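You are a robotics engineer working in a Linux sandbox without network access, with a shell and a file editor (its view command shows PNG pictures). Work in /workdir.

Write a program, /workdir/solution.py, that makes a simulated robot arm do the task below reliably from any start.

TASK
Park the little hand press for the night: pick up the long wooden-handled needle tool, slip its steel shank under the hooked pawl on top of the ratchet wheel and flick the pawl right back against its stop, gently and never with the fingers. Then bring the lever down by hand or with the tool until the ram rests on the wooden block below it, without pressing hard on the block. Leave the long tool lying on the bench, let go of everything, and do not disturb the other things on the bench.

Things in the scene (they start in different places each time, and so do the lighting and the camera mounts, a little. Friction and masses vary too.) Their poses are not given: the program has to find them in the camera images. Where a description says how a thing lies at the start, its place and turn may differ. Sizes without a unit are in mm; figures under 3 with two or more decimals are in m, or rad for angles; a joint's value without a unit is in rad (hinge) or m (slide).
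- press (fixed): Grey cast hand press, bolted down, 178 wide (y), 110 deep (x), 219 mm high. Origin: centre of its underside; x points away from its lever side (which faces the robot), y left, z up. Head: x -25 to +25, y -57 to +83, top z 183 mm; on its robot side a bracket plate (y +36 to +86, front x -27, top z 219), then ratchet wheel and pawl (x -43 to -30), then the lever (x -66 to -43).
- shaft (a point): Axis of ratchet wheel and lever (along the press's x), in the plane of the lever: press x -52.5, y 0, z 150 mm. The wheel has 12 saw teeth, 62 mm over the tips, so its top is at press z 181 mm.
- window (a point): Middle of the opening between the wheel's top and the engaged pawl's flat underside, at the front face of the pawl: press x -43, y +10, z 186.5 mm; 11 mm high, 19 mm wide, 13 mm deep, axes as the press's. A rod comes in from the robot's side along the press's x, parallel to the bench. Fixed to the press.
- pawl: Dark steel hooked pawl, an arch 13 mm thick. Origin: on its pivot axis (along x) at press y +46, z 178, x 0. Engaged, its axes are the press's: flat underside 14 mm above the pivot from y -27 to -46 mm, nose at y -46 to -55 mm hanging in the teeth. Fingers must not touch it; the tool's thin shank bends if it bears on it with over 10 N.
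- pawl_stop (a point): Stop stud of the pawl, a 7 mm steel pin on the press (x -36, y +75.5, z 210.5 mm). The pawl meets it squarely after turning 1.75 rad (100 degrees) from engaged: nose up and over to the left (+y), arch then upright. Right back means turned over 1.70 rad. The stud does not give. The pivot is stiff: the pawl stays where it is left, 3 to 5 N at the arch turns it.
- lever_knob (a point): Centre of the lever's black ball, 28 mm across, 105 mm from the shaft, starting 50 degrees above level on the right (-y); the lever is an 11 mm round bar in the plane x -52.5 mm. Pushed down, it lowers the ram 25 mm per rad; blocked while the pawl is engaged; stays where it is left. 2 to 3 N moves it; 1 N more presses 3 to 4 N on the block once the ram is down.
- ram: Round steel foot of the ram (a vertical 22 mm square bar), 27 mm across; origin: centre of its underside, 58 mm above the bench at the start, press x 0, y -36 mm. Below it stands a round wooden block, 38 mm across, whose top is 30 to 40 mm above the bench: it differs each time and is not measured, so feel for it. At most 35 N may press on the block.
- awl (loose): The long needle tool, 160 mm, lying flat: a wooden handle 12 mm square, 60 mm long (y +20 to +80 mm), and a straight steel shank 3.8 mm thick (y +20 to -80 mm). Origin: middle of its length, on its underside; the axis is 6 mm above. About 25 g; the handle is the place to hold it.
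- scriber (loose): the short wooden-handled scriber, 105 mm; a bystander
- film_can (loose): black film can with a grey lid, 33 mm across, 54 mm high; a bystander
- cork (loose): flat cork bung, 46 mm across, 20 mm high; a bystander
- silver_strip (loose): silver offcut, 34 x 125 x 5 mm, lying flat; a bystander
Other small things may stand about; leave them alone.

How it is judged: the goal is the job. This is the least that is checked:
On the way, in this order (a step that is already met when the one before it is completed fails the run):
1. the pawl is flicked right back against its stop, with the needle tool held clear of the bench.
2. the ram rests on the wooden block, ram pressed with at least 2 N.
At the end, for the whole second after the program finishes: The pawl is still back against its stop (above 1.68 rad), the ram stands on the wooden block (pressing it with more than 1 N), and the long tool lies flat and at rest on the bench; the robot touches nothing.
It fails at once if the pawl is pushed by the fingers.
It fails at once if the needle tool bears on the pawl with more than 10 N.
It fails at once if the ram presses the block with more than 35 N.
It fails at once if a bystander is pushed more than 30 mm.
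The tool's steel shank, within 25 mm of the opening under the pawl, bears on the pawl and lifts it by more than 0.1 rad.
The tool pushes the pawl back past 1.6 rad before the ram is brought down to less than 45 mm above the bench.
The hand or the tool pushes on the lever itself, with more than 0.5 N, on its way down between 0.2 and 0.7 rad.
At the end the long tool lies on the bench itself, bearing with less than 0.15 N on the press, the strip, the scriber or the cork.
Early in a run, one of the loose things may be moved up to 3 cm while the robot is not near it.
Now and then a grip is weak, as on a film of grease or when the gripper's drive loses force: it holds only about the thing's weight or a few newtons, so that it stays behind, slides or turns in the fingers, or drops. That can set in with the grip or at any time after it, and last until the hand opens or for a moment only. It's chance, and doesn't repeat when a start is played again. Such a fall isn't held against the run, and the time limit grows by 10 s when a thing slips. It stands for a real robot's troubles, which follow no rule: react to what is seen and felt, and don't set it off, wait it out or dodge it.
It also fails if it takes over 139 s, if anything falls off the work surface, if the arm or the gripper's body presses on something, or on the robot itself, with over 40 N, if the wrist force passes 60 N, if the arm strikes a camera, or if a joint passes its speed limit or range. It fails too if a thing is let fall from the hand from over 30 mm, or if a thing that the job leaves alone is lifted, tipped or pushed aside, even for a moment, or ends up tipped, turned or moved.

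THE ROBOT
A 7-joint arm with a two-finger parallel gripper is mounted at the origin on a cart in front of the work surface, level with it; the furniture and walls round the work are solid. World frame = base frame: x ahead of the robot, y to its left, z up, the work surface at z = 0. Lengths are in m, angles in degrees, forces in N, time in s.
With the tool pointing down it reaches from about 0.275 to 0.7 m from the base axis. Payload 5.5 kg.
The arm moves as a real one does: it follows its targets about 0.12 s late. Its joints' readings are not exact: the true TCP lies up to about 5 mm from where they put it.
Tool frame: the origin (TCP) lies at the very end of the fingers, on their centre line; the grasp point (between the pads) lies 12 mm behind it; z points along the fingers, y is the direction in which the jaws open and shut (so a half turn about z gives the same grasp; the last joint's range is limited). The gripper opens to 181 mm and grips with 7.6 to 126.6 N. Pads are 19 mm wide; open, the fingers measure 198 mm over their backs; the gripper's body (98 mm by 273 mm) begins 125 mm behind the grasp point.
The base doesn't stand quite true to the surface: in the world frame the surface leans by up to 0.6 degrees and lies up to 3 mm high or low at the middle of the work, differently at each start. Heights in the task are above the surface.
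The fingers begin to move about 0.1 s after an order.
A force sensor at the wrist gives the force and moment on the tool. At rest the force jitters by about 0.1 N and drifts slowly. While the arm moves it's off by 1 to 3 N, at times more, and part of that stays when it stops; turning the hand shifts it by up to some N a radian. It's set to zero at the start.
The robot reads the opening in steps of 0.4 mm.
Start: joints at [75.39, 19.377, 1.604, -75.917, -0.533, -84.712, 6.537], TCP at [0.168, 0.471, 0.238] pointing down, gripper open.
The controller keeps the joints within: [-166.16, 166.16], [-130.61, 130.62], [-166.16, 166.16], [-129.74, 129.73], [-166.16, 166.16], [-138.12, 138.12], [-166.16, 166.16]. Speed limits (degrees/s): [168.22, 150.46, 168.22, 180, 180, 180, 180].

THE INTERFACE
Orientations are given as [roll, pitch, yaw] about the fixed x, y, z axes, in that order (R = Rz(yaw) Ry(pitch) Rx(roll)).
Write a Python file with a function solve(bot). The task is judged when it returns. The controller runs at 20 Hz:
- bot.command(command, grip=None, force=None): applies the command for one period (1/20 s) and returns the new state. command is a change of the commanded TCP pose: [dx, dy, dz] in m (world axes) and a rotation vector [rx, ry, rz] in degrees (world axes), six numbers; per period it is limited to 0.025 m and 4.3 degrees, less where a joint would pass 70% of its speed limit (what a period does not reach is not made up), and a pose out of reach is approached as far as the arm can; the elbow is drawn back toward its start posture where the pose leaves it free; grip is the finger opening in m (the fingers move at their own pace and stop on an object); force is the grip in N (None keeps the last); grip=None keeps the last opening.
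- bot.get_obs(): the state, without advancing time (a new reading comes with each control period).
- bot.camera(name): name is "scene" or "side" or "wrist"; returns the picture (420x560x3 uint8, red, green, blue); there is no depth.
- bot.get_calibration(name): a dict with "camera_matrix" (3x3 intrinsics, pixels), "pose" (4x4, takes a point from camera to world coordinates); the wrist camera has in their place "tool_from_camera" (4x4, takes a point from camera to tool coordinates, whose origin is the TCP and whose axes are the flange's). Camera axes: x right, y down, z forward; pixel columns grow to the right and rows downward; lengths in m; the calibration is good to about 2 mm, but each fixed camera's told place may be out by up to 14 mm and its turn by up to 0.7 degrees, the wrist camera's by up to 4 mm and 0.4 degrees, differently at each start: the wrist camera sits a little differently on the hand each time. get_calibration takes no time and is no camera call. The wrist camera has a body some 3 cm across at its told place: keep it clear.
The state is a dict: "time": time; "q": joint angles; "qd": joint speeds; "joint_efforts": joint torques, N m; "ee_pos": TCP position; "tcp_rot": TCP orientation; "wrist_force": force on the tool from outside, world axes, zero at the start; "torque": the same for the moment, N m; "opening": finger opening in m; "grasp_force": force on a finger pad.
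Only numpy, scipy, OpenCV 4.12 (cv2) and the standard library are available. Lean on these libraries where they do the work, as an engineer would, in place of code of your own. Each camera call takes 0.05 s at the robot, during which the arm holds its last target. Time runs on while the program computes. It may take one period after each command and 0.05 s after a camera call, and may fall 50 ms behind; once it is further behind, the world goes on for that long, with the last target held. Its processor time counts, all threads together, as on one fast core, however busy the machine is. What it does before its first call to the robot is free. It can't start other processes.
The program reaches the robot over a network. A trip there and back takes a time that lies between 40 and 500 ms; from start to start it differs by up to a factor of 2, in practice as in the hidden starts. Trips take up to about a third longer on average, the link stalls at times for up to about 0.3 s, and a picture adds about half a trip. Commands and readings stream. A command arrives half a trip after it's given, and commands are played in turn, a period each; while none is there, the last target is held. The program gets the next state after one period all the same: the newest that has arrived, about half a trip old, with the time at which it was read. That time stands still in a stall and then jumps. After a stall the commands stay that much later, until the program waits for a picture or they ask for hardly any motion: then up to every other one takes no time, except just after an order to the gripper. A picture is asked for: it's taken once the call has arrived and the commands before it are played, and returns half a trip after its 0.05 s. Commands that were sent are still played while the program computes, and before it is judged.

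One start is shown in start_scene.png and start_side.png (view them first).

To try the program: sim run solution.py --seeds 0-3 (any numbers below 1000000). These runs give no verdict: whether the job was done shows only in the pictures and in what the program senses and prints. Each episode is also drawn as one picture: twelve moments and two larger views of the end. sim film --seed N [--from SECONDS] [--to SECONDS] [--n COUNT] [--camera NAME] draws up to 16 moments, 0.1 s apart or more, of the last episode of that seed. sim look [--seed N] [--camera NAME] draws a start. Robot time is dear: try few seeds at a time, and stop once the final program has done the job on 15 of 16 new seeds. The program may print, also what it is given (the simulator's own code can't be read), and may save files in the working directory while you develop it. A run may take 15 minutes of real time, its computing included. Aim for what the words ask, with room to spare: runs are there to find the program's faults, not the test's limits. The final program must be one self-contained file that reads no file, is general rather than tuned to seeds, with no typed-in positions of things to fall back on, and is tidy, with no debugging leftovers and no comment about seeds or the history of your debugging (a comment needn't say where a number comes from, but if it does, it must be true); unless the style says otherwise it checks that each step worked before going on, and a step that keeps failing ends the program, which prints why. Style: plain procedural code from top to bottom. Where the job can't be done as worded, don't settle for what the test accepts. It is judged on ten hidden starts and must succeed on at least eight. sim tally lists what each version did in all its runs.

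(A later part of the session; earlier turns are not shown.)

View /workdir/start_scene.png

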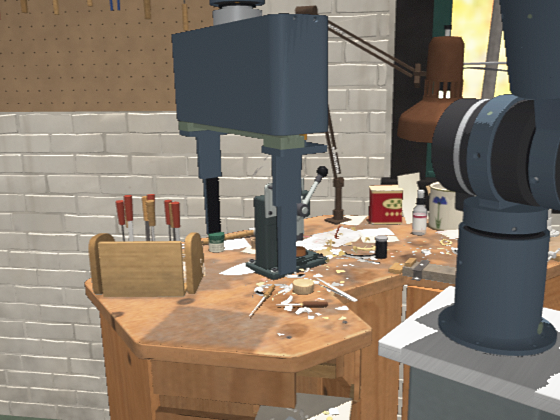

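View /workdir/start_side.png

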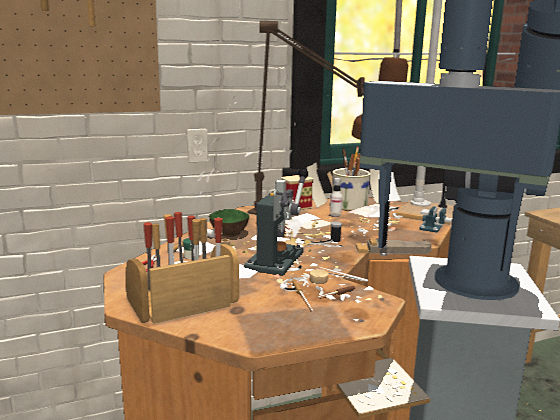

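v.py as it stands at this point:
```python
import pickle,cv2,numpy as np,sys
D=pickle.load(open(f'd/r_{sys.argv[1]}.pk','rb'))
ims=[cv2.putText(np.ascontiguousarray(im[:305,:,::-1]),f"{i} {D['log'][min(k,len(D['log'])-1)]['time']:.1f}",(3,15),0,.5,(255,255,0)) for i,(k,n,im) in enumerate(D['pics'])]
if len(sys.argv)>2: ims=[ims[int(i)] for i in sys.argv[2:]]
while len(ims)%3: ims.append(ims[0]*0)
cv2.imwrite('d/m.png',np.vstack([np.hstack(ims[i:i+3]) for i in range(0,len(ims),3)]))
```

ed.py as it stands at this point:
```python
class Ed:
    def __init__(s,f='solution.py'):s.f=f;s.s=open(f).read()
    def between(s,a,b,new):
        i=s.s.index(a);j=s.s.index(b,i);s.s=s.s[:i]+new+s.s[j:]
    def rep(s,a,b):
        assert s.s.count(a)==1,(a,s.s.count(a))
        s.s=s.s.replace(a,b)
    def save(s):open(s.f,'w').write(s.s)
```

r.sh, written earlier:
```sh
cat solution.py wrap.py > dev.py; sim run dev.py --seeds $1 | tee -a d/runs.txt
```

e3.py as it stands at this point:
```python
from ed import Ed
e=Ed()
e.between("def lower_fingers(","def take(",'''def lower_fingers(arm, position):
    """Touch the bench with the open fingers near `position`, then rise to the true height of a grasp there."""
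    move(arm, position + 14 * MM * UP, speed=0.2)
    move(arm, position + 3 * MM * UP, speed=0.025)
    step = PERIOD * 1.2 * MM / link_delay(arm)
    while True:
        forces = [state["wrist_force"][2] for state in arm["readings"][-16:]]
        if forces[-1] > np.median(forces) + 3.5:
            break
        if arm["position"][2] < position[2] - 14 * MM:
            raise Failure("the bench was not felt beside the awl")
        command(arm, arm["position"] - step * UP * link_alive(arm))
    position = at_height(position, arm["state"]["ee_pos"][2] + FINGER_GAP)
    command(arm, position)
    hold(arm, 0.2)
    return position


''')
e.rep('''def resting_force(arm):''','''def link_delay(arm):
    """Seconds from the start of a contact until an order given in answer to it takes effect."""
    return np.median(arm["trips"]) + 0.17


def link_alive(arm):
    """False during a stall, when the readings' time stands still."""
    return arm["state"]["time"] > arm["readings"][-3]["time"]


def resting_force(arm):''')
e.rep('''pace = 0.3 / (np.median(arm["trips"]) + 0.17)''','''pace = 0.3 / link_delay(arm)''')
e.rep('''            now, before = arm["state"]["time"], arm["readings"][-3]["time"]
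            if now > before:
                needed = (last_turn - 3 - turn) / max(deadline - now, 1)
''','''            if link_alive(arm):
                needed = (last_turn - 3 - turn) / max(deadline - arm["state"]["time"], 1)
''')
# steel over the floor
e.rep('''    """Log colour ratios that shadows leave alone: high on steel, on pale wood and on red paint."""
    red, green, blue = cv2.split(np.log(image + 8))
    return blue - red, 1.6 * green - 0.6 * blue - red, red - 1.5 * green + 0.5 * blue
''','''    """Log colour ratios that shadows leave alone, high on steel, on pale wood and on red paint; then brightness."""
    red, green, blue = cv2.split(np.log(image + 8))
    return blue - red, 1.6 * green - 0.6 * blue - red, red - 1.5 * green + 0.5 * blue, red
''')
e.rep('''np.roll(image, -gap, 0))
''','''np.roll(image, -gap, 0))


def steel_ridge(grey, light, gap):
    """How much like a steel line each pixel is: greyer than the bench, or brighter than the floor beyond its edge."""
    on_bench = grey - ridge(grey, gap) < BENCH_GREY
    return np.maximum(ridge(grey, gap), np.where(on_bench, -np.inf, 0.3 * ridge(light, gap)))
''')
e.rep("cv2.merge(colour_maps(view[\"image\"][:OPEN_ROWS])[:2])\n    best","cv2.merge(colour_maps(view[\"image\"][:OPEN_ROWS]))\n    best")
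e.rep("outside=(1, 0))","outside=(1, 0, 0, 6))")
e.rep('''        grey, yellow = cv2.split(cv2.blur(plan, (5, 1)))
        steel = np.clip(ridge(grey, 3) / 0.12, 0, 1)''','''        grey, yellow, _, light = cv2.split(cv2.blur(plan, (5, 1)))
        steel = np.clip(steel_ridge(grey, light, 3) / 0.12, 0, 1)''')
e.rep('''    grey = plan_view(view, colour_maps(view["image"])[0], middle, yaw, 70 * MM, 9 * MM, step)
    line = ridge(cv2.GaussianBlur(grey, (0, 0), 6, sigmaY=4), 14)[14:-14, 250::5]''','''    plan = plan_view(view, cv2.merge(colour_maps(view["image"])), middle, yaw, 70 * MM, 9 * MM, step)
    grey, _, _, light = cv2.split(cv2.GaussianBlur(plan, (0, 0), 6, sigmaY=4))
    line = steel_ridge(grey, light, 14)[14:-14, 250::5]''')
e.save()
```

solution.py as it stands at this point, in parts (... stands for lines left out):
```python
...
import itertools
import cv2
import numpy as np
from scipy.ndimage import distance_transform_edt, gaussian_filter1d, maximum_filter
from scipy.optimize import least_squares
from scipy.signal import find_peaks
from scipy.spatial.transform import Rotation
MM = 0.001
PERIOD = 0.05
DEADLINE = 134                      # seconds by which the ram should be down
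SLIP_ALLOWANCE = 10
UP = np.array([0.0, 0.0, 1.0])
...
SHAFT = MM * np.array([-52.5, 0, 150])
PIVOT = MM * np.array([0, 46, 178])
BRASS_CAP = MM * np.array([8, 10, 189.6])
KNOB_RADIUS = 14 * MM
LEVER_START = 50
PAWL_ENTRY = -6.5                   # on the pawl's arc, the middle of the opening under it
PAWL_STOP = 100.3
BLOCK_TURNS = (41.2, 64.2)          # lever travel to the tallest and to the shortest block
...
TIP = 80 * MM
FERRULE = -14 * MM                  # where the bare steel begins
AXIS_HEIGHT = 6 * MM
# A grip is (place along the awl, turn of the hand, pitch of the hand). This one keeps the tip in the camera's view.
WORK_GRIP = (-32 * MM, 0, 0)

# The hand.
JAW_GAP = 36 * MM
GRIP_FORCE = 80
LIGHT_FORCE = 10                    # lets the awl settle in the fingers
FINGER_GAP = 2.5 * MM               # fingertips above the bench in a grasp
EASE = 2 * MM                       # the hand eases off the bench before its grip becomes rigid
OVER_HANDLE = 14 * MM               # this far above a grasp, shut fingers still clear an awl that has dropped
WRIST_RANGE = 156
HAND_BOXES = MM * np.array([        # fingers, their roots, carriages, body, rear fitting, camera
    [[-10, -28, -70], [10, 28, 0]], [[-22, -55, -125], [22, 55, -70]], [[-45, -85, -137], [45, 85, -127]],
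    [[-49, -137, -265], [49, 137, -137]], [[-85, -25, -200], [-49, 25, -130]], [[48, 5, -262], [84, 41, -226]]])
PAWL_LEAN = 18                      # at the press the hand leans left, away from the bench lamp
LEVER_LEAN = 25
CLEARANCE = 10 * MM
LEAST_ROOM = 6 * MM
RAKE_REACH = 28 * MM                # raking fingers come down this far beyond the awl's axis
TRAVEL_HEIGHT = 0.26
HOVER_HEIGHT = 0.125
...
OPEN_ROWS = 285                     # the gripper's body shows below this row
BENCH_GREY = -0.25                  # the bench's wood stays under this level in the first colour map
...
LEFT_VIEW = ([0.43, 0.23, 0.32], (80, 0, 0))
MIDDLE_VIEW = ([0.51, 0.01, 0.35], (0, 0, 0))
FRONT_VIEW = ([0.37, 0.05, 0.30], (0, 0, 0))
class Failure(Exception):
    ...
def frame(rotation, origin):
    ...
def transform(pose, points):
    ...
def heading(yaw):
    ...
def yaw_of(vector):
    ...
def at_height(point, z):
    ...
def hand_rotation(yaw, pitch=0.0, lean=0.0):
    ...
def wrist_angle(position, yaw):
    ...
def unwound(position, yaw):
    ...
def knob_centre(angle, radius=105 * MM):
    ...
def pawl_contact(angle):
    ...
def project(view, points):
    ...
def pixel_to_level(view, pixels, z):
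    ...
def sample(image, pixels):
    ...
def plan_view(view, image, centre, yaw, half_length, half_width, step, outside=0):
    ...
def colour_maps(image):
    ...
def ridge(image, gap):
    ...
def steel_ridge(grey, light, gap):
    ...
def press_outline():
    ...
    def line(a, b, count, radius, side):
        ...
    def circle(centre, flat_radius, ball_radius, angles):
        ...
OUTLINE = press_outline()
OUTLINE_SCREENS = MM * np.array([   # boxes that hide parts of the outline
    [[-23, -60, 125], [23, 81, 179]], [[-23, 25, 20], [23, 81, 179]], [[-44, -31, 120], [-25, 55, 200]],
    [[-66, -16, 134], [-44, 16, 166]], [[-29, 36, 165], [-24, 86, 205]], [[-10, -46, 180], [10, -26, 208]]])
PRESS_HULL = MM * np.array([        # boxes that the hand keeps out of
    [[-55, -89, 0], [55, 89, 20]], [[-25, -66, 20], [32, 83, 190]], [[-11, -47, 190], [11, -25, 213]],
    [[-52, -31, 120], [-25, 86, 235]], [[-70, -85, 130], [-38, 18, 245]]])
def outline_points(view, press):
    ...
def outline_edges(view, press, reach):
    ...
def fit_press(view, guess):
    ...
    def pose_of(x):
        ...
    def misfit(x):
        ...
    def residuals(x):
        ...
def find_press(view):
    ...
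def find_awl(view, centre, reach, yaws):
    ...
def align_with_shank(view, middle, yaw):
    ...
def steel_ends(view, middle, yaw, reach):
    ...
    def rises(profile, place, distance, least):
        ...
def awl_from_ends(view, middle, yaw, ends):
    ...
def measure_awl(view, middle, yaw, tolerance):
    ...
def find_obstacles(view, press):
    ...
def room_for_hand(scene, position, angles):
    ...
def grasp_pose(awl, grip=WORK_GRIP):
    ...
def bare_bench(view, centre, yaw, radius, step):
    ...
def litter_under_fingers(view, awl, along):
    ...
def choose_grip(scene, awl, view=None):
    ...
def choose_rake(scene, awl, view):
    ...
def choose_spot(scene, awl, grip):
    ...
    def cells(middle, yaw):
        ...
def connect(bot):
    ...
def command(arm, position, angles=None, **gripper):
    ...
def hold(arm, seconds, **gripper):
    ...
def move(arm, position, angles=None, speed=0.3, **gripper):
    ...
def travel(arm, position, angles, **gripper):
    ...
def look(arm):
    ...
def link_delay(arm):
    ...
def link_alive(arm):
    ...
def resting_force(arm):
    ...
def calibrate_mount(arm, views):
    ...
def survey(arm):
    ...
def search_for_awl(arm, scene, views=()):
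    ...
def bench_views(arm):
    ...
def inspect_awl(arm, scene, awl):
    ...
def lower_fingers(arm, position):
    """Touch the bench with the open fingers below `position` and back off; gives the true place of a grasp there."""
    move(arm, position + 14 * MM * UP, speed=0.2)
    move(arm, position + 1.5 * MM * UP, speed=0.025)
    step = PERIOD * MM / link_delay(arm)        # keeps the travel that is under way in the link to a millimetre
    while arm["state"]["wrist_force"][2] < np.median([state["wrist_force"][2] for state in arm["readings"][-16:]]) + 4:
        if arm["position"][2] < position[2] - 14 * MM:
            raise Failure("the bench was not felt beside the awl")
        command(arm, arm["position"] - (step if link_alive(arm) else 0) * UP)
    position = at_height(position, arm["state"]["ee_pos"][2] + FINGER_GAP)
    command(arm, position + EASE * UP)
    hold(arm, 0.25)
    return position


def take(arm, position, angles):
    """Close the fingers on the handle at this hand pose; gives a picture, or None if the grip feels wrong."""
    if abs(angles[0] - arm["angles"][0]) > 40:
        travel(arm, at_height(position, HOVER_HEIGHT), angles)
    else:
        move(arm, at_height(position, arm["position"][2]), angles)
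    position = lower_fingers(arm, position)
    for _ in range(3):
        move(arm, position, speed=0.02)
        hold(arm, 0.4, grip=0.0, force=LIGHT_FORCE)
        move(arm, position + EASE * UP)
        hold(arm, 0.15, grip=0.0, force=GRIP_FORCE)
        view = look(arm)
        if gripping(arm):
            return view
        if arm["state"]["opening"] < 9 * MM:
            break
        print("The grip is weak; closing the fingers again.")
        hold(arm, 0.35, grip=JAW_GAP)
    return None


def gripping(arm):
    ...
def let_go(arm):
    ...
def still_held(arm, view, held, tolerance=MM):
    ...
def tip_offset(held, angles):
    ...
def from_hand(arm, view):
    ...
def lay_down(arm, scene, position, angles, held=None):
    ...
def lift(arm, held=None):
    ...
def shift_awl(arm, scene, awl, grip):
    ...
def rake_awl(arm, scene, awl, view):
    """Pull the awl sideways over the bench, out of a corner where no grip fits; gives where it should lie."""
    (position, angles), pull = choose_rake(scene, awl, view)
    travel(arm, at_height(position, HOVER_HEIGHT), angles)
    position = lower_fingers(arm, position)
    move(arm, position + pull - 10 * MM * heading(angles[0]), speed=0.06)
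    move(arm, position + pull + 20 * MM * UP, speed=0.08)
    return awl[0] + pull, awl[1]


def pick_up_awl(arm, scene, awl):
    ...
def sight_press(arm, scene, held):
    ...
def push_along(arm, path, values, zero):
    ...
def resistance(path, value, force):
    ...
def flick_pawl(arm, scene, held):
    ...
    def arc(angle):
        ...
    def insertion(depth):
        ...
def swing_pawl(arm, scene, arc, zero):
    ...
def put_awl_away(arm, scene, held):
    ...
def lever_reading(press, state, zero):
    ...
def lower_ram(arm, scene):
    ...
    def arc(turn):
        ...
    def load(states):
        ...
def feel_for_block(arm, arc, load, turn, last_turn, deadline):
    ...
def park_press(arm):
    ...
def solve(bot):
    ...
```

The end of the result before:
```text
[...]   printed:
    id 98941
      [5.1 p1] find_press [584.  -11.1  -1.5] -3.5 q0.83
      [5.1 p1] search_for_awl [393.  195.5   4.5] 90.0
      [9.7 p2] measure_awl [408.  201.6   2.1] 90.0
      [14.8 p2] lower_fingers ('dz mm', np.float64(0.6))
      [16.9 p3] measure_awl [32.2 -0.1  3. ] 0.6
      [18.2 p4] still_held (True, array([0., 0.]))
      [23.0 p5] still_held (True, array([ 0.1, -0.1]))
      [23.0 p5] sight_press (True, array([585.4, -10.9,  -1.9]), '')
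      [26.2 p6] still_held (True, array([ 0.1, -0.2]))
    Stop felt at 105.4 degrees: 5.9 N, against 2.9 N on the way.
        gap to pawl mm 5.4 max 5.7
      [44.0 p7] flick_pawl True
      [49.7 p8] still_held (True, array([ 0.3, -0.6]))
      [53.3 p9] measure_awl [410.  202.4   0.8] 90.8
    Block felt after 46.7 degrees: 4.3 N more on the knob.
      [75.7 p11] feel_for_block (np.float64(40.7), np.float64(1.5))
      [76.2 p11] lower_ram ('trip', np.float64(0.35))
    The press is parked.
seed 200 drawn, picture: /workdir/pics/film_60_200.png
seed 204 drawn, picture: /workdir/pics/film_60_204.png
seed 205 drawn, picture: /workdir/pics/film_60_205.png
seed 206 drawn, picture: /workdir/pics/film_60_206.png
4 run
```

```bash
cd /workdir && python3 -c "
import pickle,numpy as np
np.set_printoptions(suppress=True,linewidth=200)
for id in (98946,98941):
  L=pickle.load(open(f'd/r_{id}.pk','rb'))['log'];F=np.array([o['wrist_force'] for o in L]);n=np.linalg.norm(F,axis=1);i=n.argmax()
  for o in L[i-24:i+6:2]:print(round(o['time'],2),o['fn'][2:4],(o['cp']*1000).round(1),(np.array(o['ee_pos'])*1000).round(1),round(o['opening']*1000,1),round(o['grasp_force']),o['wrist_force'].round(1))
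  print()
L=pickle.load(open(f'd/r_98946.pk','rb'))['log']
for o in L[::4]:
  if 19<o['time']<34:print(round(o['time'],2),o['fn'][2:4],(np.array(o['ee_pos'])*1000).round(1),round(o['opening']*1000,1),round(o['grasp_force']),o['wrist_force'].round(1))
"; python3 v.py 98946 2 3 4 5 6 12
```

View /workdir/d/m.png

```text
43.14 ['hold', 'take'] [480.  326.3   2.5] [479.9 326.5   3.8] 35.9 0 [-1.4 -0.3  0.7]
43.3 ['hold', 'take'] [480.  326.3   2.5] [479.3 326.    4.2] 35.9 0 [-1.6 -0.9  0. ]
43.41 ['move', 'take'] [480.  326.3   2.9] [479.4 326.    4.1] 35.9 0 [-1.3 -0.8  0.2]
43.5 ['move', 'take'] [480.  326.3   4. ] [479.5 326.1   4.1] 35.9 0 [-1.5 -0.7  0.3]
43.6 ['move', 'take'] [480.  326.3   4.5] [479.5 326.1   4.1] 35.1 0 [-1.6 -0.8  0.2]
43.7 ['hold', 'take'] [480.  326.3   4.5] [479.6 326.2   4. ] 19.2 0 [-1.4 -0.8  0.3]
43.77 ['hold', 'look'] [480.  326.3   4.5] [479.7 326.2   4. ] 11.7 10 [-2. -1.  2.]
43.88 ['hold', 'look'] [480.  326.3   4.5] [479.8 326.3   4. ] 11.7 10 [-2.6 -1.   5.4]
44.01 ['hold', 'look'] [480.  326.3   4.5] [480.2 326.5   4. ] 11.7 10 [-3.1 -1.3  9.6]
44.02 ['hold', 'look'] [480.  326.3   4.5] [480.2 326.5   4. ] 11.7 10 [-3.7 -1.5 10.4]
45.08 ['move', 'lift'] [480.  326.3   5. ] [480.6 326.9   3.8] 11.0 80 [-8.1 -2.5 32.4]
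45.12 ['move', 'lift'] [480.  326.3   9.7] [480.6 326.8   3.8] 11.0 80 [-8.1 -2.4 32.3]
45.19 ['move', 'lift'] [480.  326.3  16.2] [480.6 326.9   3.8] 11.0 80 [-8.2 -2.3 32.5]
45.34 ['move', 'lift'] [480.  326.3  18.5] [480.6 326.8   3.8] 11.0 80 [-8.1 -2.3 32.4]
45.48 ['hold', 'look'] [480.  326.3  18.5] [480.6 326.9   3.8] 11.0 80 [-8.1 -2.4 32.4]

13.8 ['lower_fingers', 'g'] [408.  169.6  -3.7] [408.  169.8  -2.1] 35.9 0 [ 0.1 -0.  -0. ]
13.93 ['lower_fingers', 'g'] [408.  169.6  -3.9] [408.1 169.8  -2.4] 35.9 0 [ 0.1 -0.   0.1]
14.03 ['lower_fingers', 'g'] [408.  169.6  -4.1] [408.1 169.8  -2.5] 35.9 0 [ 0.2 -0.  -0. ]
14.11 ['lower_fingers', 'g'] [408.  169.6  -4.3] [408.1 169.8  -2.7] 35.9 0 [ 0.2 -0.1 -0.1]
14.18 ['lower_fingers', 'g'] [408.  169.6  -4.5] [408.2 169.8  -2.8] 35.9 0 [ 0.2 -0.1  0.1]
14.26 ['lower_fingers', 'g'] [408.  169.6  -4.7] [408.1 169.8  -2.9] 35.9 0 [-0.  -0.1  0.2]
14.42 ['lower_fingers', 'g'] [408.  169.6  -4.8] [408.1 169.9  -3.2] 35.9 2 [-0.6 -0.1  3.2]
14.53 ['lower_fingers', 'g'] [408.  169.6   1.2] [408.2 169.9  -3.3] 35.9 5 [-2.2  0.   9.5]
14.63 ['hold', 'lower_fingers'] [408.  169.6   1.2] [408.2 169.8  -3.3] 35.9 7 [-3.1  0.  14.2]
14.72 ['hold', 'lower_fingers'] [408.  169.6   1.2] [408.2 169.8  -3.3] 35.9 9 [-4.   0.1 18.8]
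14.82 ['move', 'take'] [408.  169.6   1.2] [408.2 169.8  -3.4] 35.9 12 [-5.1  0.2 23.5]
14.92 ['move', 'take'] [408.  169.6   0.2] [408.2 169.8  -3.4] 35.9 16 [-7.8 -0.1 31.1]
15.01 ['move', 'take'] [408.  169.6  -0.7] [408.2 169.9  -3.4] 35.9 17 [-8.6 -0.2 34.8]
15.12 ['hold', 'take'] [408.  169.6  -0.8] [408.6 170.   -2.9] 35.9 0 [-0.6 -0.4 -0.4]
15.22 ['hold', 'take'] [408.  169.6  -0.8] [408.6 169.9  -1.6] 35.9 0 [ 0.  -0.  -0.2]

19.02 ['move', 'take'] [455.7 363.5  -0.1] 35.9 3 [3.7 3.1 6.3]
19.23 ['move', 'take'] [455.1 363.9  -0.2] 25.9 7 [-2.8  2.1 14.9]
19.44 ['hold', 'take'] [455.1 363.9  -0.2] 11.7 15 [-1.8  0.8 14.5]
19.58 ['hold', 'look'] [455.1 363.9  -0.2] 11.7 15 [-1.8  0.8 14.4]
20.53 ['hold', 'look'] [455.  363.8  -0.2] 11.4 82 [ 2.   3.4 11.6]
20.8 ['move', 'lift'] [455.  363.9  -0.1] 11.4 82 [ 2.   3.4 11.6]
20.96 ['hold', 'look'] [455.  363.9  -0.2] 11.4 82 [ 2.   3.6 11.6]
21.18 ['hold', 'look'] [454.9 363.7  -0.1] 11.4 83 [4.5 5.1 7.1]
22.22 ['move', 'travel'] [456.6 364.3  19.5] 11.4 80 [ 0.  -0.8  0. ]
22.43 ['move', 'travel'] [456.7 364.5  19.6] 11.4 80 [-0.2 -0.8 -0.3]
22.62 ['move', 'travel'] [456.8 364.4  19.6] 11.4 80 [-0.1 -0.4 -0.1]
22.83 ['move', 'travel'] [456.5 363.3  19.7] 11.4 80 [-0.2 -0.4 -0.8]
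22.97 ['move', 'travel'] [454.8 361.6  24.6] 11.4 80 [-0.1 -0.7 -1.8]
23.18 ['move', 'travel'] [454.6 363.1  69.6] 11.4 80 [-0.9 -1.7 -0.8]
23.43 ['move', 'travel'] [454.6 365.2 141.7] 11.4 80 [-0.6 -1.2  0.1]
23.63 ['move', 'travel'] [456.5 367.5 192.3] 11.4 80 [ 0.2 -0.1  3.5]
23.81 ['move', 'travel'] [452.8 361.7 205.8] 11.4 80 [-2.  -2.6 -3.1]
24.03 ['move', 'travel'] [455.6 365.5 250.6] 11.4 80 [-0.   0.1  1.6]
24.23 ['move', 'travel'] [455.6 364.1 258.4] 11.4 80 [-0.1 -1.3  0.1]
24.44 ['move', 'travel'] [456.5 364.4 261.7] 11.4 80 [0.8 0.1 0.1]
24.57 ['move', 'travel'] [453.7 362.1 262.7] 11.4 80 [-0.3 -1.2 -0.5]
24.83 ['move', 'travel'] [447.  357.5 262.9] 11.4 80 [-0.3 -0.4  0. ]
25.0 ['move', 'travel'] [442.8 354.4 263. ] 11.4 80 [ 0.4  0.8 -1.4]
25.2 ['move', 'travel'] [437.8 350.8 263. ] 11.4 80 [-0.1  0.3 -0.9]
25.41 ['move', 'travel'] [432.5 347.  263. ] 11.4 80 [-0.2  0.6 -0.5]
25.63 ['move', 'travel'] [426.8 342.9 263. ] 11.4 80 [ 0.3  0.7 -1.1]
25.83 ['move', 'travel'] [421.7 339.3 263. ] 11.4 80 [ 0.3  0.6 -0.7]
26.0 ['move', 'travel'] [417.8 336.1 263.1] 11.4 80 [-0.5  2.6 -0.3]
26.23 ['move', 'travel'] [413.8 332.  263.6] 11.4 80 [-0.6  1.8  0.6]
26.44 ['move', 'travel'] [413.3 331.7 263.8] 11.4 80 [-1.   1.9 -0.1]
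26.63 ['move', 'travel'] [413.1 331.4 258.5] 11.4 80 [-0.6  1.6  1.6]
26.82 ['move', 'lay_down'] [412.8 332.5 224.6] 11.4 80 [-0.7  1.8  0.9]
27.01 ['move', 'lay_down'] [412.1 331.4 174.7] 11.4 80 [-1.1  1.9 -0.4]
27.22 ['move', 'lay_down'] [410.5 330.1 136.5] 11.4 80 [-0.3  1.6 -0.9]
27.42 ['move', 'lay_down'] [411.  331.1 130.8] 11.7 10 [-0.8  1.4  0.1]
27.62 ['move', 'lay_down'] [414.5 331.7 123.9] 11.7 10 [-1.5  2.1  0.1]
27.83 ['move', 'lay_down'] [424.9 333.   99.1] 11.7 10 [-0.1  1.9 -0.6]
28.03 ['hold', 'look'] [433.7 334.1  71.6] 11.7 10 [-0.9  2.5 -0.4]
28.2 ['hold', 'look'] [444.1 331.9  49.9] 11.7 10 [-0.8  1.4 -0.4]
29.38 ['move', 'lay_down'] [461.  331.1  18.8] 11.7 10 [-0.8  1.8 -0.1]
29.56 ['move', 'lay_down'] [460.9 331.2  18.8] 11.7 10 [-0.6  1.7 -0.1]
29.77 ['hold', 'lay_down'] [460.9 331.3  18.8] 11.7 10 [-0.6  1.1 -0.3]
29.98 ['hold', 'let_go'] [461.  331.7  17.4] 11.7 10 [-0.9  1.6  0.1]
30.17 ['hold', 'let_go'] [463.3 333.5  10.8] 11.7 10 [-0.9  1.7 -0.4]
30.36 ['hold', 'let_go'] [462.1 332.5   6.3] 11.7 10 [-1.   1.8 -0.1]
30.53 ['move', 'let_go'] [461.4 331.9   6.3] 20.6 0 [-0.7  1.8  0.2]
30.77 ['move', 'let_go'] [460.5 331.1   5.8] 35.9 0 [-0.5  2.   0.1]
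30.94 ['move', 'inspect_awl'] [459.8 330.4   5.1] 35.9 0 [-0.4  1.7  0.1]
31.15 ['move', 'inspect_awl'] [457.  328.3   7.4] 35.9 0 [-1.   1.2 -1.4]
31.36 ['move', 'inspect_awl'] [460.5 331.1  23.2] 35.9 0 [-0.1  1.8  1. ]
31.57 ['move', 'inspect_awl'] [459.6 330.2  29.7] 35.9 0 [-0.2  1.9 -1.1]
31.77 ['move', 'inspect_awl'] [459.6 329.1  62.3] 35.9 0 [-0.8  2.1 -0.9]
31.98 ['move', 'inspect_awl'] [462.3 330.2 107.5] 35.9 0 [-1.1  1.6  0.3]
32.17 ['move', 'inspect_awl'] [461.7 331.3 124.7] 35.9 0 [-0.4  1.4  1. ]
32.3 ['move', 'inspect_awl'] [460.5 331.3 125.7] 35.9 0 [-0.6  1.4 -0.1]
32.55 ['move', 'inspect_awl'] [461.  333.5 127.9] 35.9 0 [-0.5  1.1  0.6]
32.77 ['move', 'inspect_awl'] [462.  332.4 128. ] 35.9 0 [-0.2  1.9  0.3]
32.92 ['move', 'inspect_awl'] [462.2 332.5 127.7] 35.9 0 [0.1 2.  0.7]
33.17 ['move', 'inspect_awl'] [462.7 332.5 127.7] 35.9 0 [ 0.8  1.3 -0.1]
33.38 ['move', 'inspect_awl'] [463.  332.5 127.6] 35.9 0 [ 0.9  1.4 -0.3]
33.53 ['move', 'inspect_awl'] [463.4 332.5 127.6] 35.9 0 [0.1 0.6 0.1]
33.77 ['move', 'inspect_awl'] [463.9 332.5 127.5] 35.9 0 [0.6 0.4 0.6]
33.94 ['move', 'inspect_awl'] [464.2 332.5 127.4] 35.9 0 [-0.1  0.  -0.2]
```

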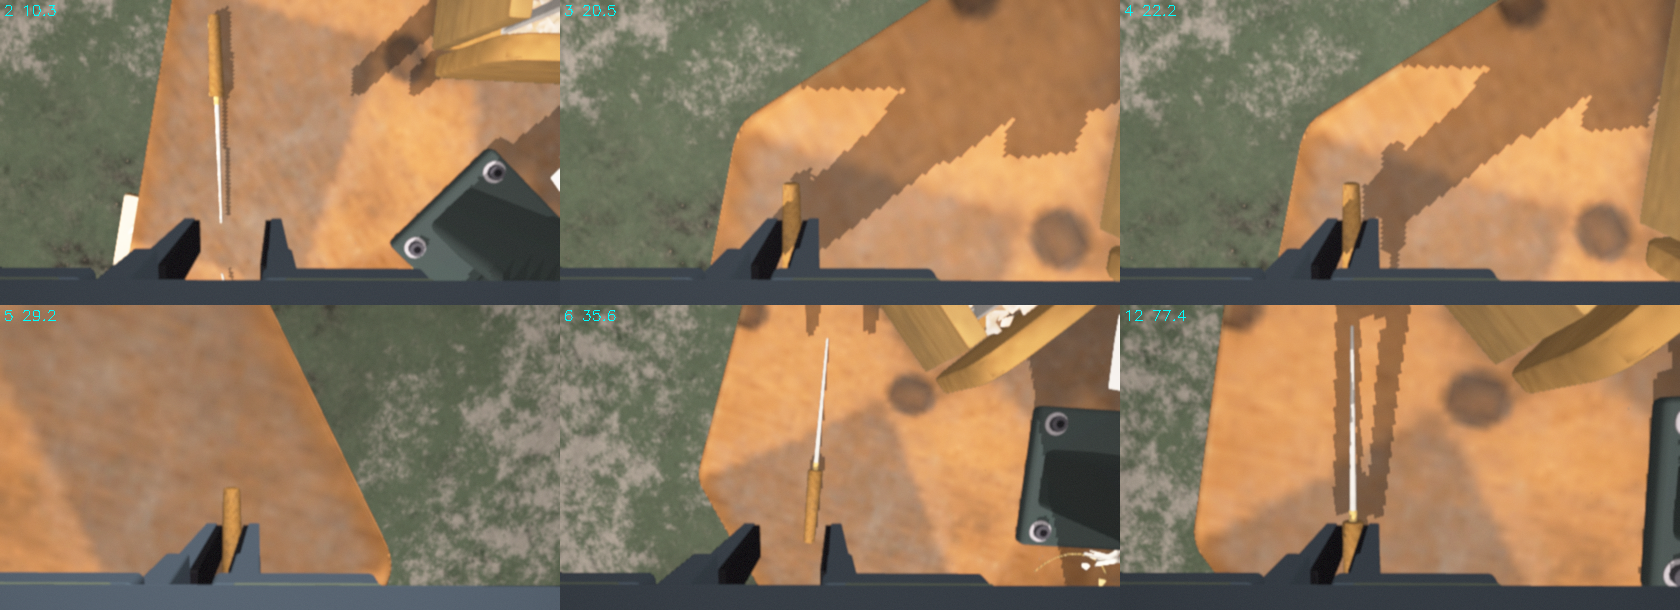

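```bash
cd /workdir && cat > e6.py <<'E'
from ed import Ed
e=Ed()
e.rep('''    step = PERIOD * MM / link_delay(arm)        # keeps the travel that is under way in the link to a millimetre
''','''    step = PERIOD * 0.8 * MM / link_delay(arm)      # little travel may be under way in the link at the touch
''')
e.rep('''    command(arm, position + EASE * UP)
    hold(arm, 0.25)
''','''    command(arm, position)
    hold(arm, 0.3)
''')
e.rep('''        move(arm, position, speed=0.02)
        hold(arm, 0.4, grip=0.0''','''        hold(arm, 0.4, grip=0.0''')
e.rep("FINGER_GAP = 2.5 * MM               #","FINGER_GAP = 3 * MM                 #")
e.rep("EASE = 2 * MM                       #","EASE = 1.5 * MM                     #")
e.rep("position = lower_fingers(arm, position)\n    move(arm, position + pull","position = lower_fingers(arm, position) + EASE * UP\n    move(arm, position + pull")
e.rep("and back off; gives","and rise to the height of a grasp; gives") if 0 else None
e.save()
E
python3 e6.py; awk 'length>120' solution.py; sed -n '/^def lower_fingers/,/^def gripping/p' solution.py; sh r.sh 300-303 | grep -v "choose_grip\|find_awl\|still_held (True"
```

```text
def lower_fingers(arm, position):
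    """Touch the bench with the open fingers below `position` and back off; gives the true place of a grasp there."""
    move(arm, position + 14 * MM * UP, speed=0.2)
    move(arm, position + 1.5 * MM * UP, speed=0.025)
    step = PERIOD * 0.8 * MM / link_delay(arm)      # little travel may be under way in the link at the touch
    while arm["state"]["wrist_force"][2] < np.median([state["wrist_force"][2] for state in arm["readings"][-16:]]) + 4:
        if arm["position"][2] < position[2] - 14 * MM:
            raise Failure("the bench was not felt beside the awl")
        command(arm, arm["position"] - (step if link_alive(arm) else 0) * UP)
    position = at_height(position, arm["state"]["ee_pos"][2] + FINGER_GAP)
    command(arm, position)
    hold(arm, 0.3)
    return position


def take(arm, position, angles):
    """Close the fingers on the handle at this hand pose; gives a picture, or None if the grip feels wrong."""
    if abs(angles[0] - arm["angles"][0]) > 40:
        travel(arm, at_height(position, HOVER_HEIGHT), angles)
    else:
        move(arm, at_height(position, arm["position"][2]), angles)
    position = lower_fingers(arm, position)
    for _ in range(3):
        hold(arm, 0.4, grip=0.0, force=LIGHT_FORCE)
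        move(arm, position + EASE * UP)
        hold(arm, 0.15, grip=0.0, force=GRIP_FORCE)
        view = look(arm)
        if gripping(arm):
            return view
        if arm["state"]["opening"] < 9 * MM:
            break
        print("The grip is weak; closing the fingers again.")
        hold(arm, 0.35, grip=JAW_GAP)
    return None


def gripping(arm):
seed 300: ran (117.55 s, 0.95 s of it while the program computed)
  peaks (forces smoothed over 0.04 s; joint_speed as a share of its limit): {'wrist_N': 27.59, 'joint_speed': 0.53}
  printed:
    id 6862
      [5.3 p1] find_press [590.8 -17.1   1.9] 13.8 q0.91
      [5.3 p1] search_for_awl [387.5 171.9   7.9] 254.0
      [10.2 p2] measure_awl [377.9 194.5   6. ] 254.7
      [17.9 p2] lower_fingers ('dz mm', np.float64(-0.8))
    The grip is weak; closing the fingers again.
      [22.4 p4] measure_awl [29.9  0.1  2. ] 0.3
      [28.9 p6] sight_press (True, array([590.9, -14.2,   1.5]), '')
    Stop felt at 102.3 degrees: 6.2 N, against 2.9 N on the way.
        gap to pawl mm 5.0 max 6.3
      [50.6 p10] flick_pawl True
      [60.7 p12] measure_awl [377.9 197.8   6.7] 254.7
    Block felt after 56.8 degrees: 5.4 N more on the knob.
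      [115.0 p15] feel_for_block (np.float64(41.7), np.float64(2.4))
      [115.4 p15] lower_ram ('trip', np.float64(0.48))
    The press is parked.
seed 301: ran (139.5 s, 0.91 s of it while the program computed)
  peaks (forces smoothed over 0.04 s; joint_speed as a share of its limit): {'wrist_N': 28.08, 'joint_speed': 0.46}
  printed:
    id 274
      [5.4 p1] find_press [504.2 -65.4  -3.8] 19.0 q0.71
      [5.4 p1] search_for_awl [388.7 184.7   2.2] 136.0
      [10.9 p2] measure_awl [373.4 175.3   3. ] 135.5
      [18.2 p2] lower_fingers ('dz mm', np.float64(0.4))
      [20.4 p3] measure_awl [32.2  0.2  3.3] -0.3
      [27.4 p5] sight_press (True, array([503.2, -66. ,  -4.2]), '')
    Stop felt at 104.6 degrees: 5.8 N, against 2.4 N on the way.
        gap to pawl mm 6.1 max 5.9
      [48.5 p7] flick_pawl True
      [58.8 p9] measure_awl [373.8 175.    2.2] 135.1
    Block felt after 63.4 degrees: 5.0 N more on the knob.
      [136.9 p12] feel_for_block (np.float64(39.5), np.float64(0.3))
      [137.3 p12] lower_ram ('trip', np.float64(0.56))
    The press is parked.
seed 302: ran (105.37 s, 1.13 s of it while the program computed)
  peaks (forces smoothed over 0.04 s; joint_speed as a share of its limit): {'wrist_N': 23.66, 'joint_speed': 0.43}
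  printed:
    id 63942
      [5.2 p1] find_press [540.  -20.2  -3.1] 12.2 q0.82
      [5.2 p1] search_for_awl [472.  225.    2.9] 64.0
      [9.6 p2] measure_awl [446.5 200.8   4.1] 65.3
      [9.6 p2] choose_spot [410.2 270.9   4.1] 40.0
      [15.5 p2] lower_fingers ('dz mm', np.float64(1.4))
      [28.4 p6] measure_awl [409.9 269.5   2.8] 38.6
      [33.0 p6] lower_fingers ('dz mm', np.float64(2.3))
      [34.8 p7] measure_awl [33.8 -1.2  2.2] -0.3
      [40.7 p9] sight_press (True, array([541.2, -20.4,  -3.4]), '')
    Stop felt at 105.9 degrees: 5.1 N, against 2.6 N on the way.
        gap to pawl mm 7.5 max 5.7
      [62.1 p11] flick_pawl True
      [71.3 p13] measure_awl [412.4 269.1   3.2] 37.8
    Block felt after 47.4 degrees: 7.9 N more on the knob.
      [103.0 p15] feel_for_block (np.float64(37.4), np.float64(-1.8))
      [103.4 p15] lower_ram ('trip', np.float64(0.41))
    The press is parked.
seed 303: ran (122.29 s, 1.07 s of it while the program computed)
  peaks (forces smoothed over 0.04 s; joint_speed as a share of its limit): {'wrist_N': 28.73, 'joint_speed': 0.51}
  printed:
    id 51564
      [5.6 p1] find_press [542.4 -45.6  -2.3] -20.7 q0.85
      [5.6 p1] search_for_awl [424.3 202.6   3.7] 242.0
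      [10.7 p2] measure_awl [447.2 217.2   2.9] 242.2
      [10.7 p2] choose_spot [430.5 211.1   2.9] 340.0
      [18.6 p2] lower_fingers ('dz mm', np.float64(1.0))
      [33.3 p6] measure_awl [430.  212.3   3.5] 337.1
      [41.2 p6] lower_fingers ('dz mm', np.float64(-0.2))
      [43.2 p7] measure_awl [32.   0.2  3.5] -0.3
      [49.3 p9] sight_press (True, array([541. , -44.9,  -3.8]), '')
    Stop felt at 104.6 degrees: 6.5 N, against 2.9 N on the way.
        gap to pawl mm 5.9 max 6.5
      [70.4 p11] flick_pawl True
      [79.4 p13] measure_awl [430.1 212.8   4.5] 336.6
    Block felt after 55.5 degrees: 7.0 N more on the knob.
      [119.8 p15] feel_for_block (np.float64(39.6), np.float64(0.4))
      [120.1 p15] lower_ram ('trip', np.float64(0.56))
    The press is parked.
seed 300 drawn, picture: /workdir/pics/film_64_300.png
seed 301 drawn, picture: /workdir/pics/film_64_301.png
seed 302 drawn, picture: /workdir/pics/film_64_302.png
seed 303 drawn, picture: /workdir/pics/film_64_303.png
4 run
```

```bash
cd /workdir && cat > s6.py <<'E'
from solution import *
import pickle,sys
ids=[63942,51564,274,6862,98946,52117]
im=np.full((1200,1600,3),255,np.uint8)
for r,id in enumerate(ids):
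    L=pickle.load(open(f'd/r_{id}.pk','rb'))['log'];I=[i for i,o in enumerate(L) if 'feel_for_block' in o['fn']];S=L[I[0]-30:I[-1]+1]
    t=np.array([o['time'] for o in S]);f=np.array([o['wrist_force'][2] for o in S]);f-=np.median(f);z=np.array([o['ee_pos'][2] for o in S])*1000;c=np.array([o['cp'][2] for o in S])*1000
    y0=r*200+150
    for v in range(-2,9,2):cv2.line(im,(0,y0-16*v),(1600,y0-16*v),(220,220,220))
    cv2.polylines(im,[np.c_[(t-t[0])*16,y0-16*f].astype(np.int32)],False,(200,0,0));cv2.putText(im,f'{id} {t[0]:.0f}-{t[-1]:.0f}',(0,r*200+20),0,.6,0)
    k=f.argmax();m=abs(t-t[k]+.5)<1.6;x=1100+(t[m]-t[k]+2.1)*150
    cv2.polylines(im,[np.c_[x,y0-16*f[m]].astype(np.int32)],False,(200,0,0))
    for a,col in((z,(0,150,0)),(c,(0,0,200))):cv2.polylines(im,[np.c_[x,y0-(40*(a[m]-z[k])).clip(-45,140)].astype(np.int32)],False,col)
    n=len(t);print(id,'dead',np.mean(t[2:]<=t[:-2]).round(3),'std',f[40:k-30].std().round(2),'peak',f.max().round(1))
cv2.imwrite('d/p.png',im)
E
python3 s6.py
```

View /workdir/d/p.png

```text
63942 dead 0.009 std 0.34 peak 10.3
51564 dead 0.007 std 0.2 peak 7.3
274 dead 0.007 std 0.91 peak 5.5
6862 dead 0.007 std 1.14 peak 5.9
98946 dead 0.009 std 0.31 peak 6.7
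52117 dead 0.017 std 0.31 peak 5.5
```

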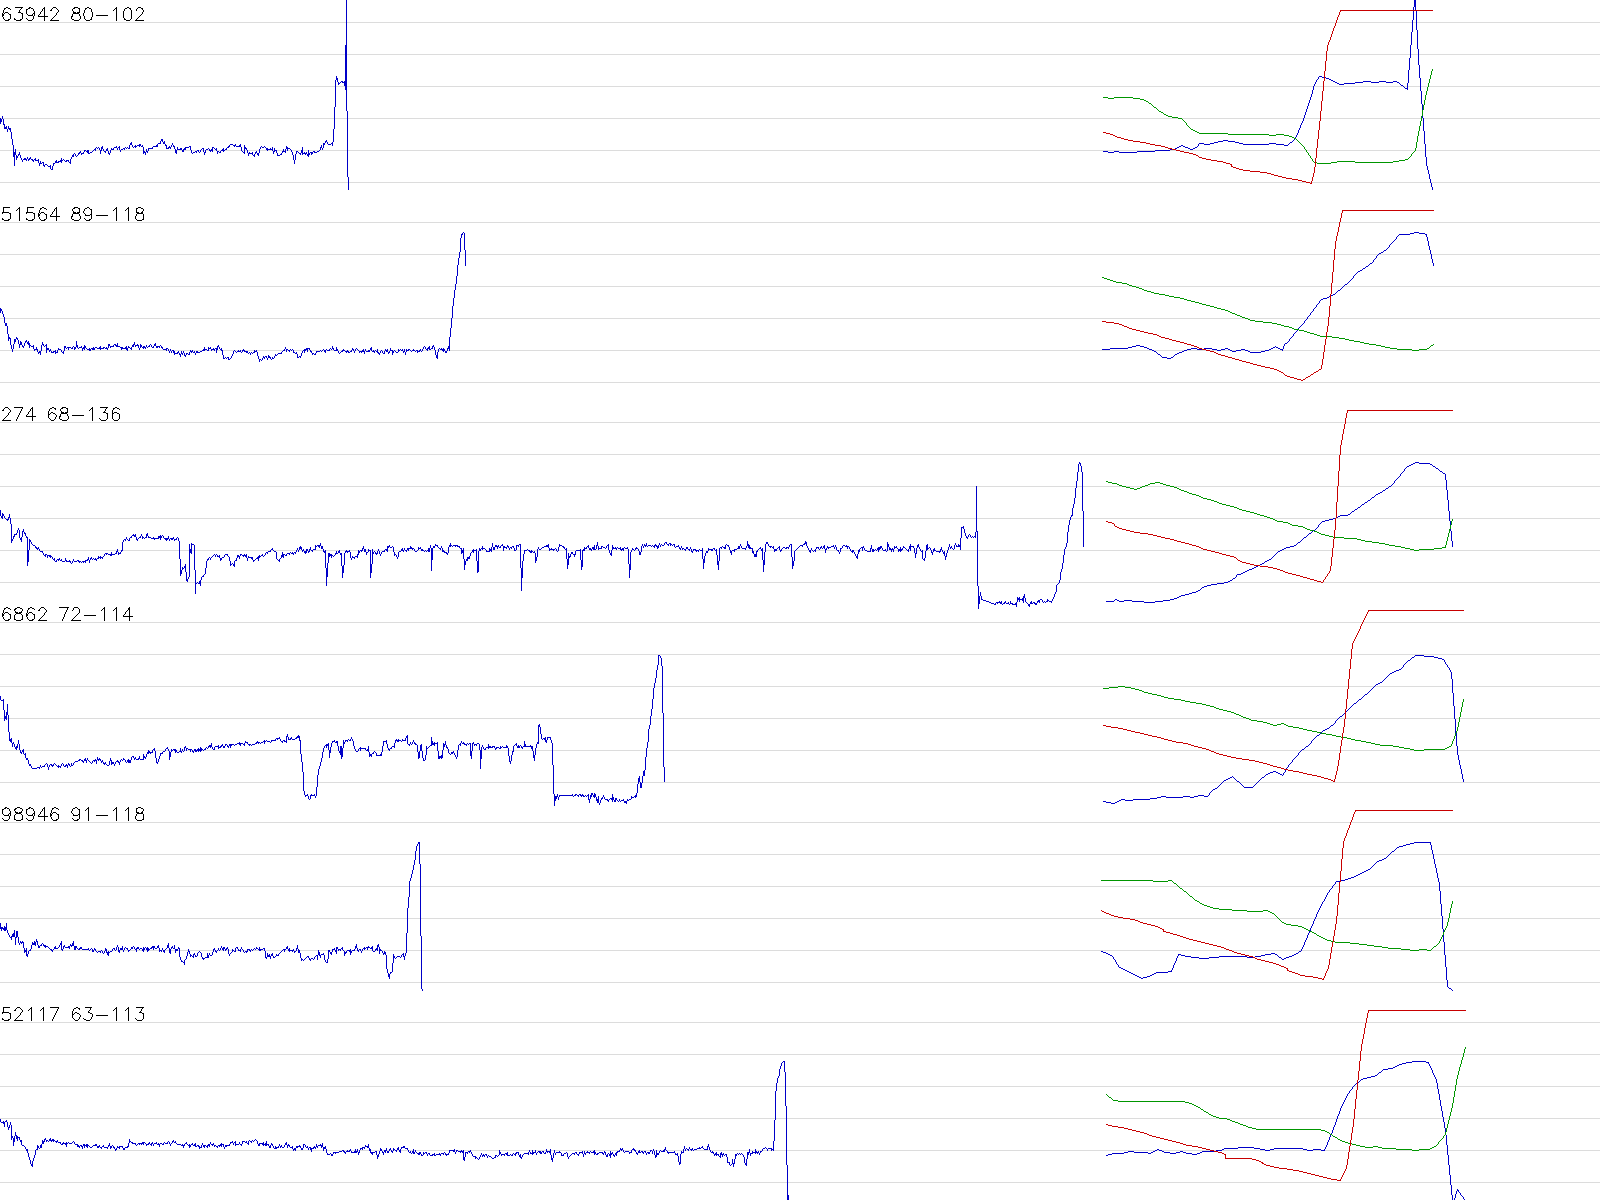

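```bash
cd /workdir && cat > s7.py <<'E'
from solution import *
import pickle,glob
np.set_printoptions(suppress=True,linewidth=200,precision=2)
for id in (63942,274):
    L=pickle.load(open(f'd/r_{id}.pk','rb'))['log'];I=[i for i,o in enumerate(L) if 'feel_for_block' in o['fn']]
    f=np.array([o['wrist_force'][2] for o in L]);k=I[0]+np.argmax(np.diff(f)[I[0]:I[-1]])+1;q0=np.array(L[k-3]['q'])
    print(q0)
    for o in L[k-3:k+4]:print(round(o['time'],2),(np.array(o['ee_pos'])-L[k-3]['ee_pos'])*1000,np.array(o['q'])-q0,o['wrist_force'],o['grasp_force'])
for fn in glob.glob('d/r_*.pk'):
    L=pickle.load(open(fn,'rb'))['log'];I=[i for i,o in enumerate(L) if 'feel_for_block' in o['fn']]
    if not I:continue
    f=np.array([o['wrist_force'][2] for o in L]);f-=np.median(f[I]);g=np.array([o['grasp_force'] for o in L]);e=I[-1]+1;k=e-30+f[e-30:e].argmax();print(fn,f[k-4:k+4],g[k-4:k+4])
E
python3 s7.py
```

```text
[ 21.12  23.53 -11.21 -96.3  -23.41 -61.88 -80.25]
101.67 [0. 0. 0.] [0. 0. 0. 0. 0. 0. 0.] [-0.21  1.82  7.16] 3.648189716041088
101.72 [0.01 0.   0.01] [ 0. -0.  0. -0. -0.  0. -0.] [-0.26  1.93  7.19] 3.648243024945259
101.79 [-0.51 -0.2   0.06] [-0.    0.    0.    0.   -0.   -0.08  0.  ] [5.22 2.5  6.7 ] 3.789722230285406
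101.84 [-1.03 -0.25  0.3 ] [ 0.02 -0.01  0.01  0.03  0.   -0.19 -0.  ] [ 9.8  12.14 13.27] 9.630270302295685
101.87 [-1.08 -0.19  0.72] [ 0.03 -0.02  0.01  0.08  0.   -0.27 -0.06] [ 9.98 10.66  8.67] 6.526820361614227
101.92 [-1.92 -0.54  1.73] [ 0.05 -0.06  0.    0.18  0.   -0.53 -0.14] [3.74 3.7  2.08] 1.6915248334407806
101.96 [-3.45 -1.19  2.32] [ 0.05 -0.09  0.    0.21  0.   -0.79 -0.17] [0.02 0.71 0.44] 0.2943062502890825
[  19.31   20.95  -15.31 -106.62  -25.02  -49.72  -87.88]
128.86 [0. 0. 0.] [0. 0. 0. 0. 0. 0. 0.] [ 3.18 -4.49  4.95] 1.7659217887558043
128.91 [0.   0.01 0.01] [ 0. -0.  0.  0.  0. -0. -0.] [ 3.22 -4.47  4.93] 1.7657890962436795
128.96 [-0.85 -0.3   0.04] [ 0.   -0.    0.    0.    0.   -0.12 -0.15] [ 7.92 -1.58  5.58] 2.4351883493363857
129.01 [-2.17 -0.8   0.52] [ 0.01 -0.02  0.01  0.06  0.01 -0.39 -0.37] [6.82 7.49 8.09] 5.943556046113372
129.03 [-2.34 -1.11  1.14] [ 0.   -0.05  0.01  0.13  0.01 -0.52 -0.45] [4.59 3.23 2.59] 2.420412702485919
129.08 [-3.22 -1.82  2.57] [ 0.   -0.13  0.    0.26  0.01 -0.86 -0.58] [ 1.25 -2.63  1.16] 0.00015721281215519411
129.13 [-3.24 -2.22  3.96] [-0.01 -0.23  0.    0.38  0.   -1.06 -0.69] [ 1.35 -3.13  0.48] 0.0
d/r_54523.pk [-0.26 -0.22  0.61  1.78  2.1   2.18  2.1   2.27] [1.9  1.83 2.57 3.27 3.33 3.31 3.27 3.25]
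d/r_25131.pk [-0.31 -0.3  -0.07  0.82  1.3   1.62  1.62  1.85] [1.32 1.31 1.46 1.79 1.96 2.06 2.06 2.19]
d/r_61987.pk [ 4.23  2.75  2.82  0.93  4.48 -1.84 -3.02 -4.1 ] [4.05 4.5  4.66 4.51 6.8  1.08 0.84 0.  ]
d/r_79497.pk [5.24 5.55 5.95 5.98 5.99 5.88 4.67 3.31] [3.24 3.32 3.44 3.5  3.5  3.5  4.42 5.19]
d/r_63942.pk [ 4.26  4.23  4.26  3.78 10.35  5.74 -0.85 -2.48] [3.65 3.65 3.65 3.79 9.63 6.53 1.69 0.29]
d/r_98946.pk [5.72 5.99 6.4  6.55 6.76 6.71 6.71 4.08] [4.61 4.7  4.84 4.98 5.02 5.03 5.03 3.82]
d/r_34384.pk [3.26 3.47 3.81 3.84 3.87 3.8  2.86 1.23] [3.21 3.37 3.5  3.49 3.49 3.49 3.59 4.07]
d/r_42261.pk [3.75 4.22 4.83 4.97 5.05 4.96 4.25 2.34] [3.11 3.3  3.49 3.6  3.59 3.59 3.65 4.77]
d/r_33628.pk [ 5.57  5.79  5.82  5.78  5.84  5.48 -0.6   4.58] [4.62 4.61 4.58 4.58 4.58 4.73 2.1  7.4 ]
d/r_39179.pk [ 3.82  3.85  3.55  2.85  8.56  0.42 -3.07 -4.4 ] [ 2.71  2.71  2.72  3.3  10.18  4.05  0.43  0.  ]
d/r_98941.pk [ 2.6   2.96  2.95  2.93  3.07  2.86  2.34 -1.32] [3.79 3.94 3.93 3.93 3.93 3.89 3.47 1.57]
d/r_12386.pk [0.38 0.48 0.72 1.19 1.52 1.52 2.88 3.18] [1.69 1.72 1.79 2.   2.2  2.2  2.85 2.95]
d/r_86845.pk [ 5.7   5.68  5.73  5.69  5.79  4.68  1.79 -1.71] [4.89 4.91 4.91 4.91 4.91 4.19 2.96 3.45]
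d/r_52117.pk [5.04 5.12 5.35 5.49 5.55 5.53 5.5  4.39] [3.94 4.07 4.24 4.29 4.29 4.29 4.29 5.37]
d/r_58102.pk [ 4.71  4.61  4.77  4.7   4.77  4.37 -0.43 -1.21] [3.21 3.23 3.24 3.24 3.24 3.6  2.04 3.14]
d/r_14331.pk [5.28 5.75 5.71 5.85 5.96 5.82 5.87 5.92] [3.86 4.02 4.01 4.   3.99 3.98 3.98 3.98]
d/r_79211.pk [6.04 6.41 6.52 6.46 6.55 6.47 5.46 4.03] [3.77 3.94 4.   4.   4.   4.01 5.11 6.12]
d/r_25445.pk [ 3.81  4.15  4.21  4.23  4.37  4.06  1.09 -3.18] [3.53 3.67 3.72 3.72 3.72 4.75 4.71 0.93]
d/r_6862.pk [5.01 5.01 5.07 5.54 5.93 5.9  5.71 4.9 ] [3.25 3.25 3.32 3.47 3.61 3.6  4.19 5.68]
d/r_23381.pk [ 3.6   3.56  3.61  1.63  8.34  3.79 -2.12 -3.92] [2.84 2.85 2.85 3.4  7.35 5.6  1.34 0.  ]
d/r_51564.pk [6.31 6.8  7.23 7.25 7.35 7.28 7.24 5.3 ] [4.59 4.81 4.97 4.99 5.   5.   4.99 4.24]
d/r_274.pk [4.01 4.55 5.15 5.21 5.5  5.41 5.41 4.73] [3.24 3.43 3.68 3.72 3.86 3.85 3.85 4.43]
d/r_24959.pk [3.46 3.81 4.02 4.19 4.46 4.21 4.36 4.45] [3.03 3.15 3.27 3.35 3.46 3.46 3.46 3.46]
d/r_47293.pk [4.8  4.83 4.92 4.9  4.96 4.89 4.92 4.92] [3.21 3.18 3.15 3.11 3.08 3.08 3.08 3.08]
d/r_95729.pk [4.07 4.54 4.96 4.97 5.01 4.95 4.99 3.7 ] [3.11 3.27 3.41 3.4  3.4  3.4  4.15 5.12]
d/r_62679.pk [4.72 4.67 4.57 4.56 4.73 4.58 4.66 4.4 ] [3.99 3.99 3.98 3.98 3.98 3.98 3.98 3.95]
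d/r_14502.pk [2.56 3.49 3.86 4.24 4.42 4.39 4.4  4.37] [3.26 3.62 3.81 4.   4.02 4.02 4.02 4.02]
```

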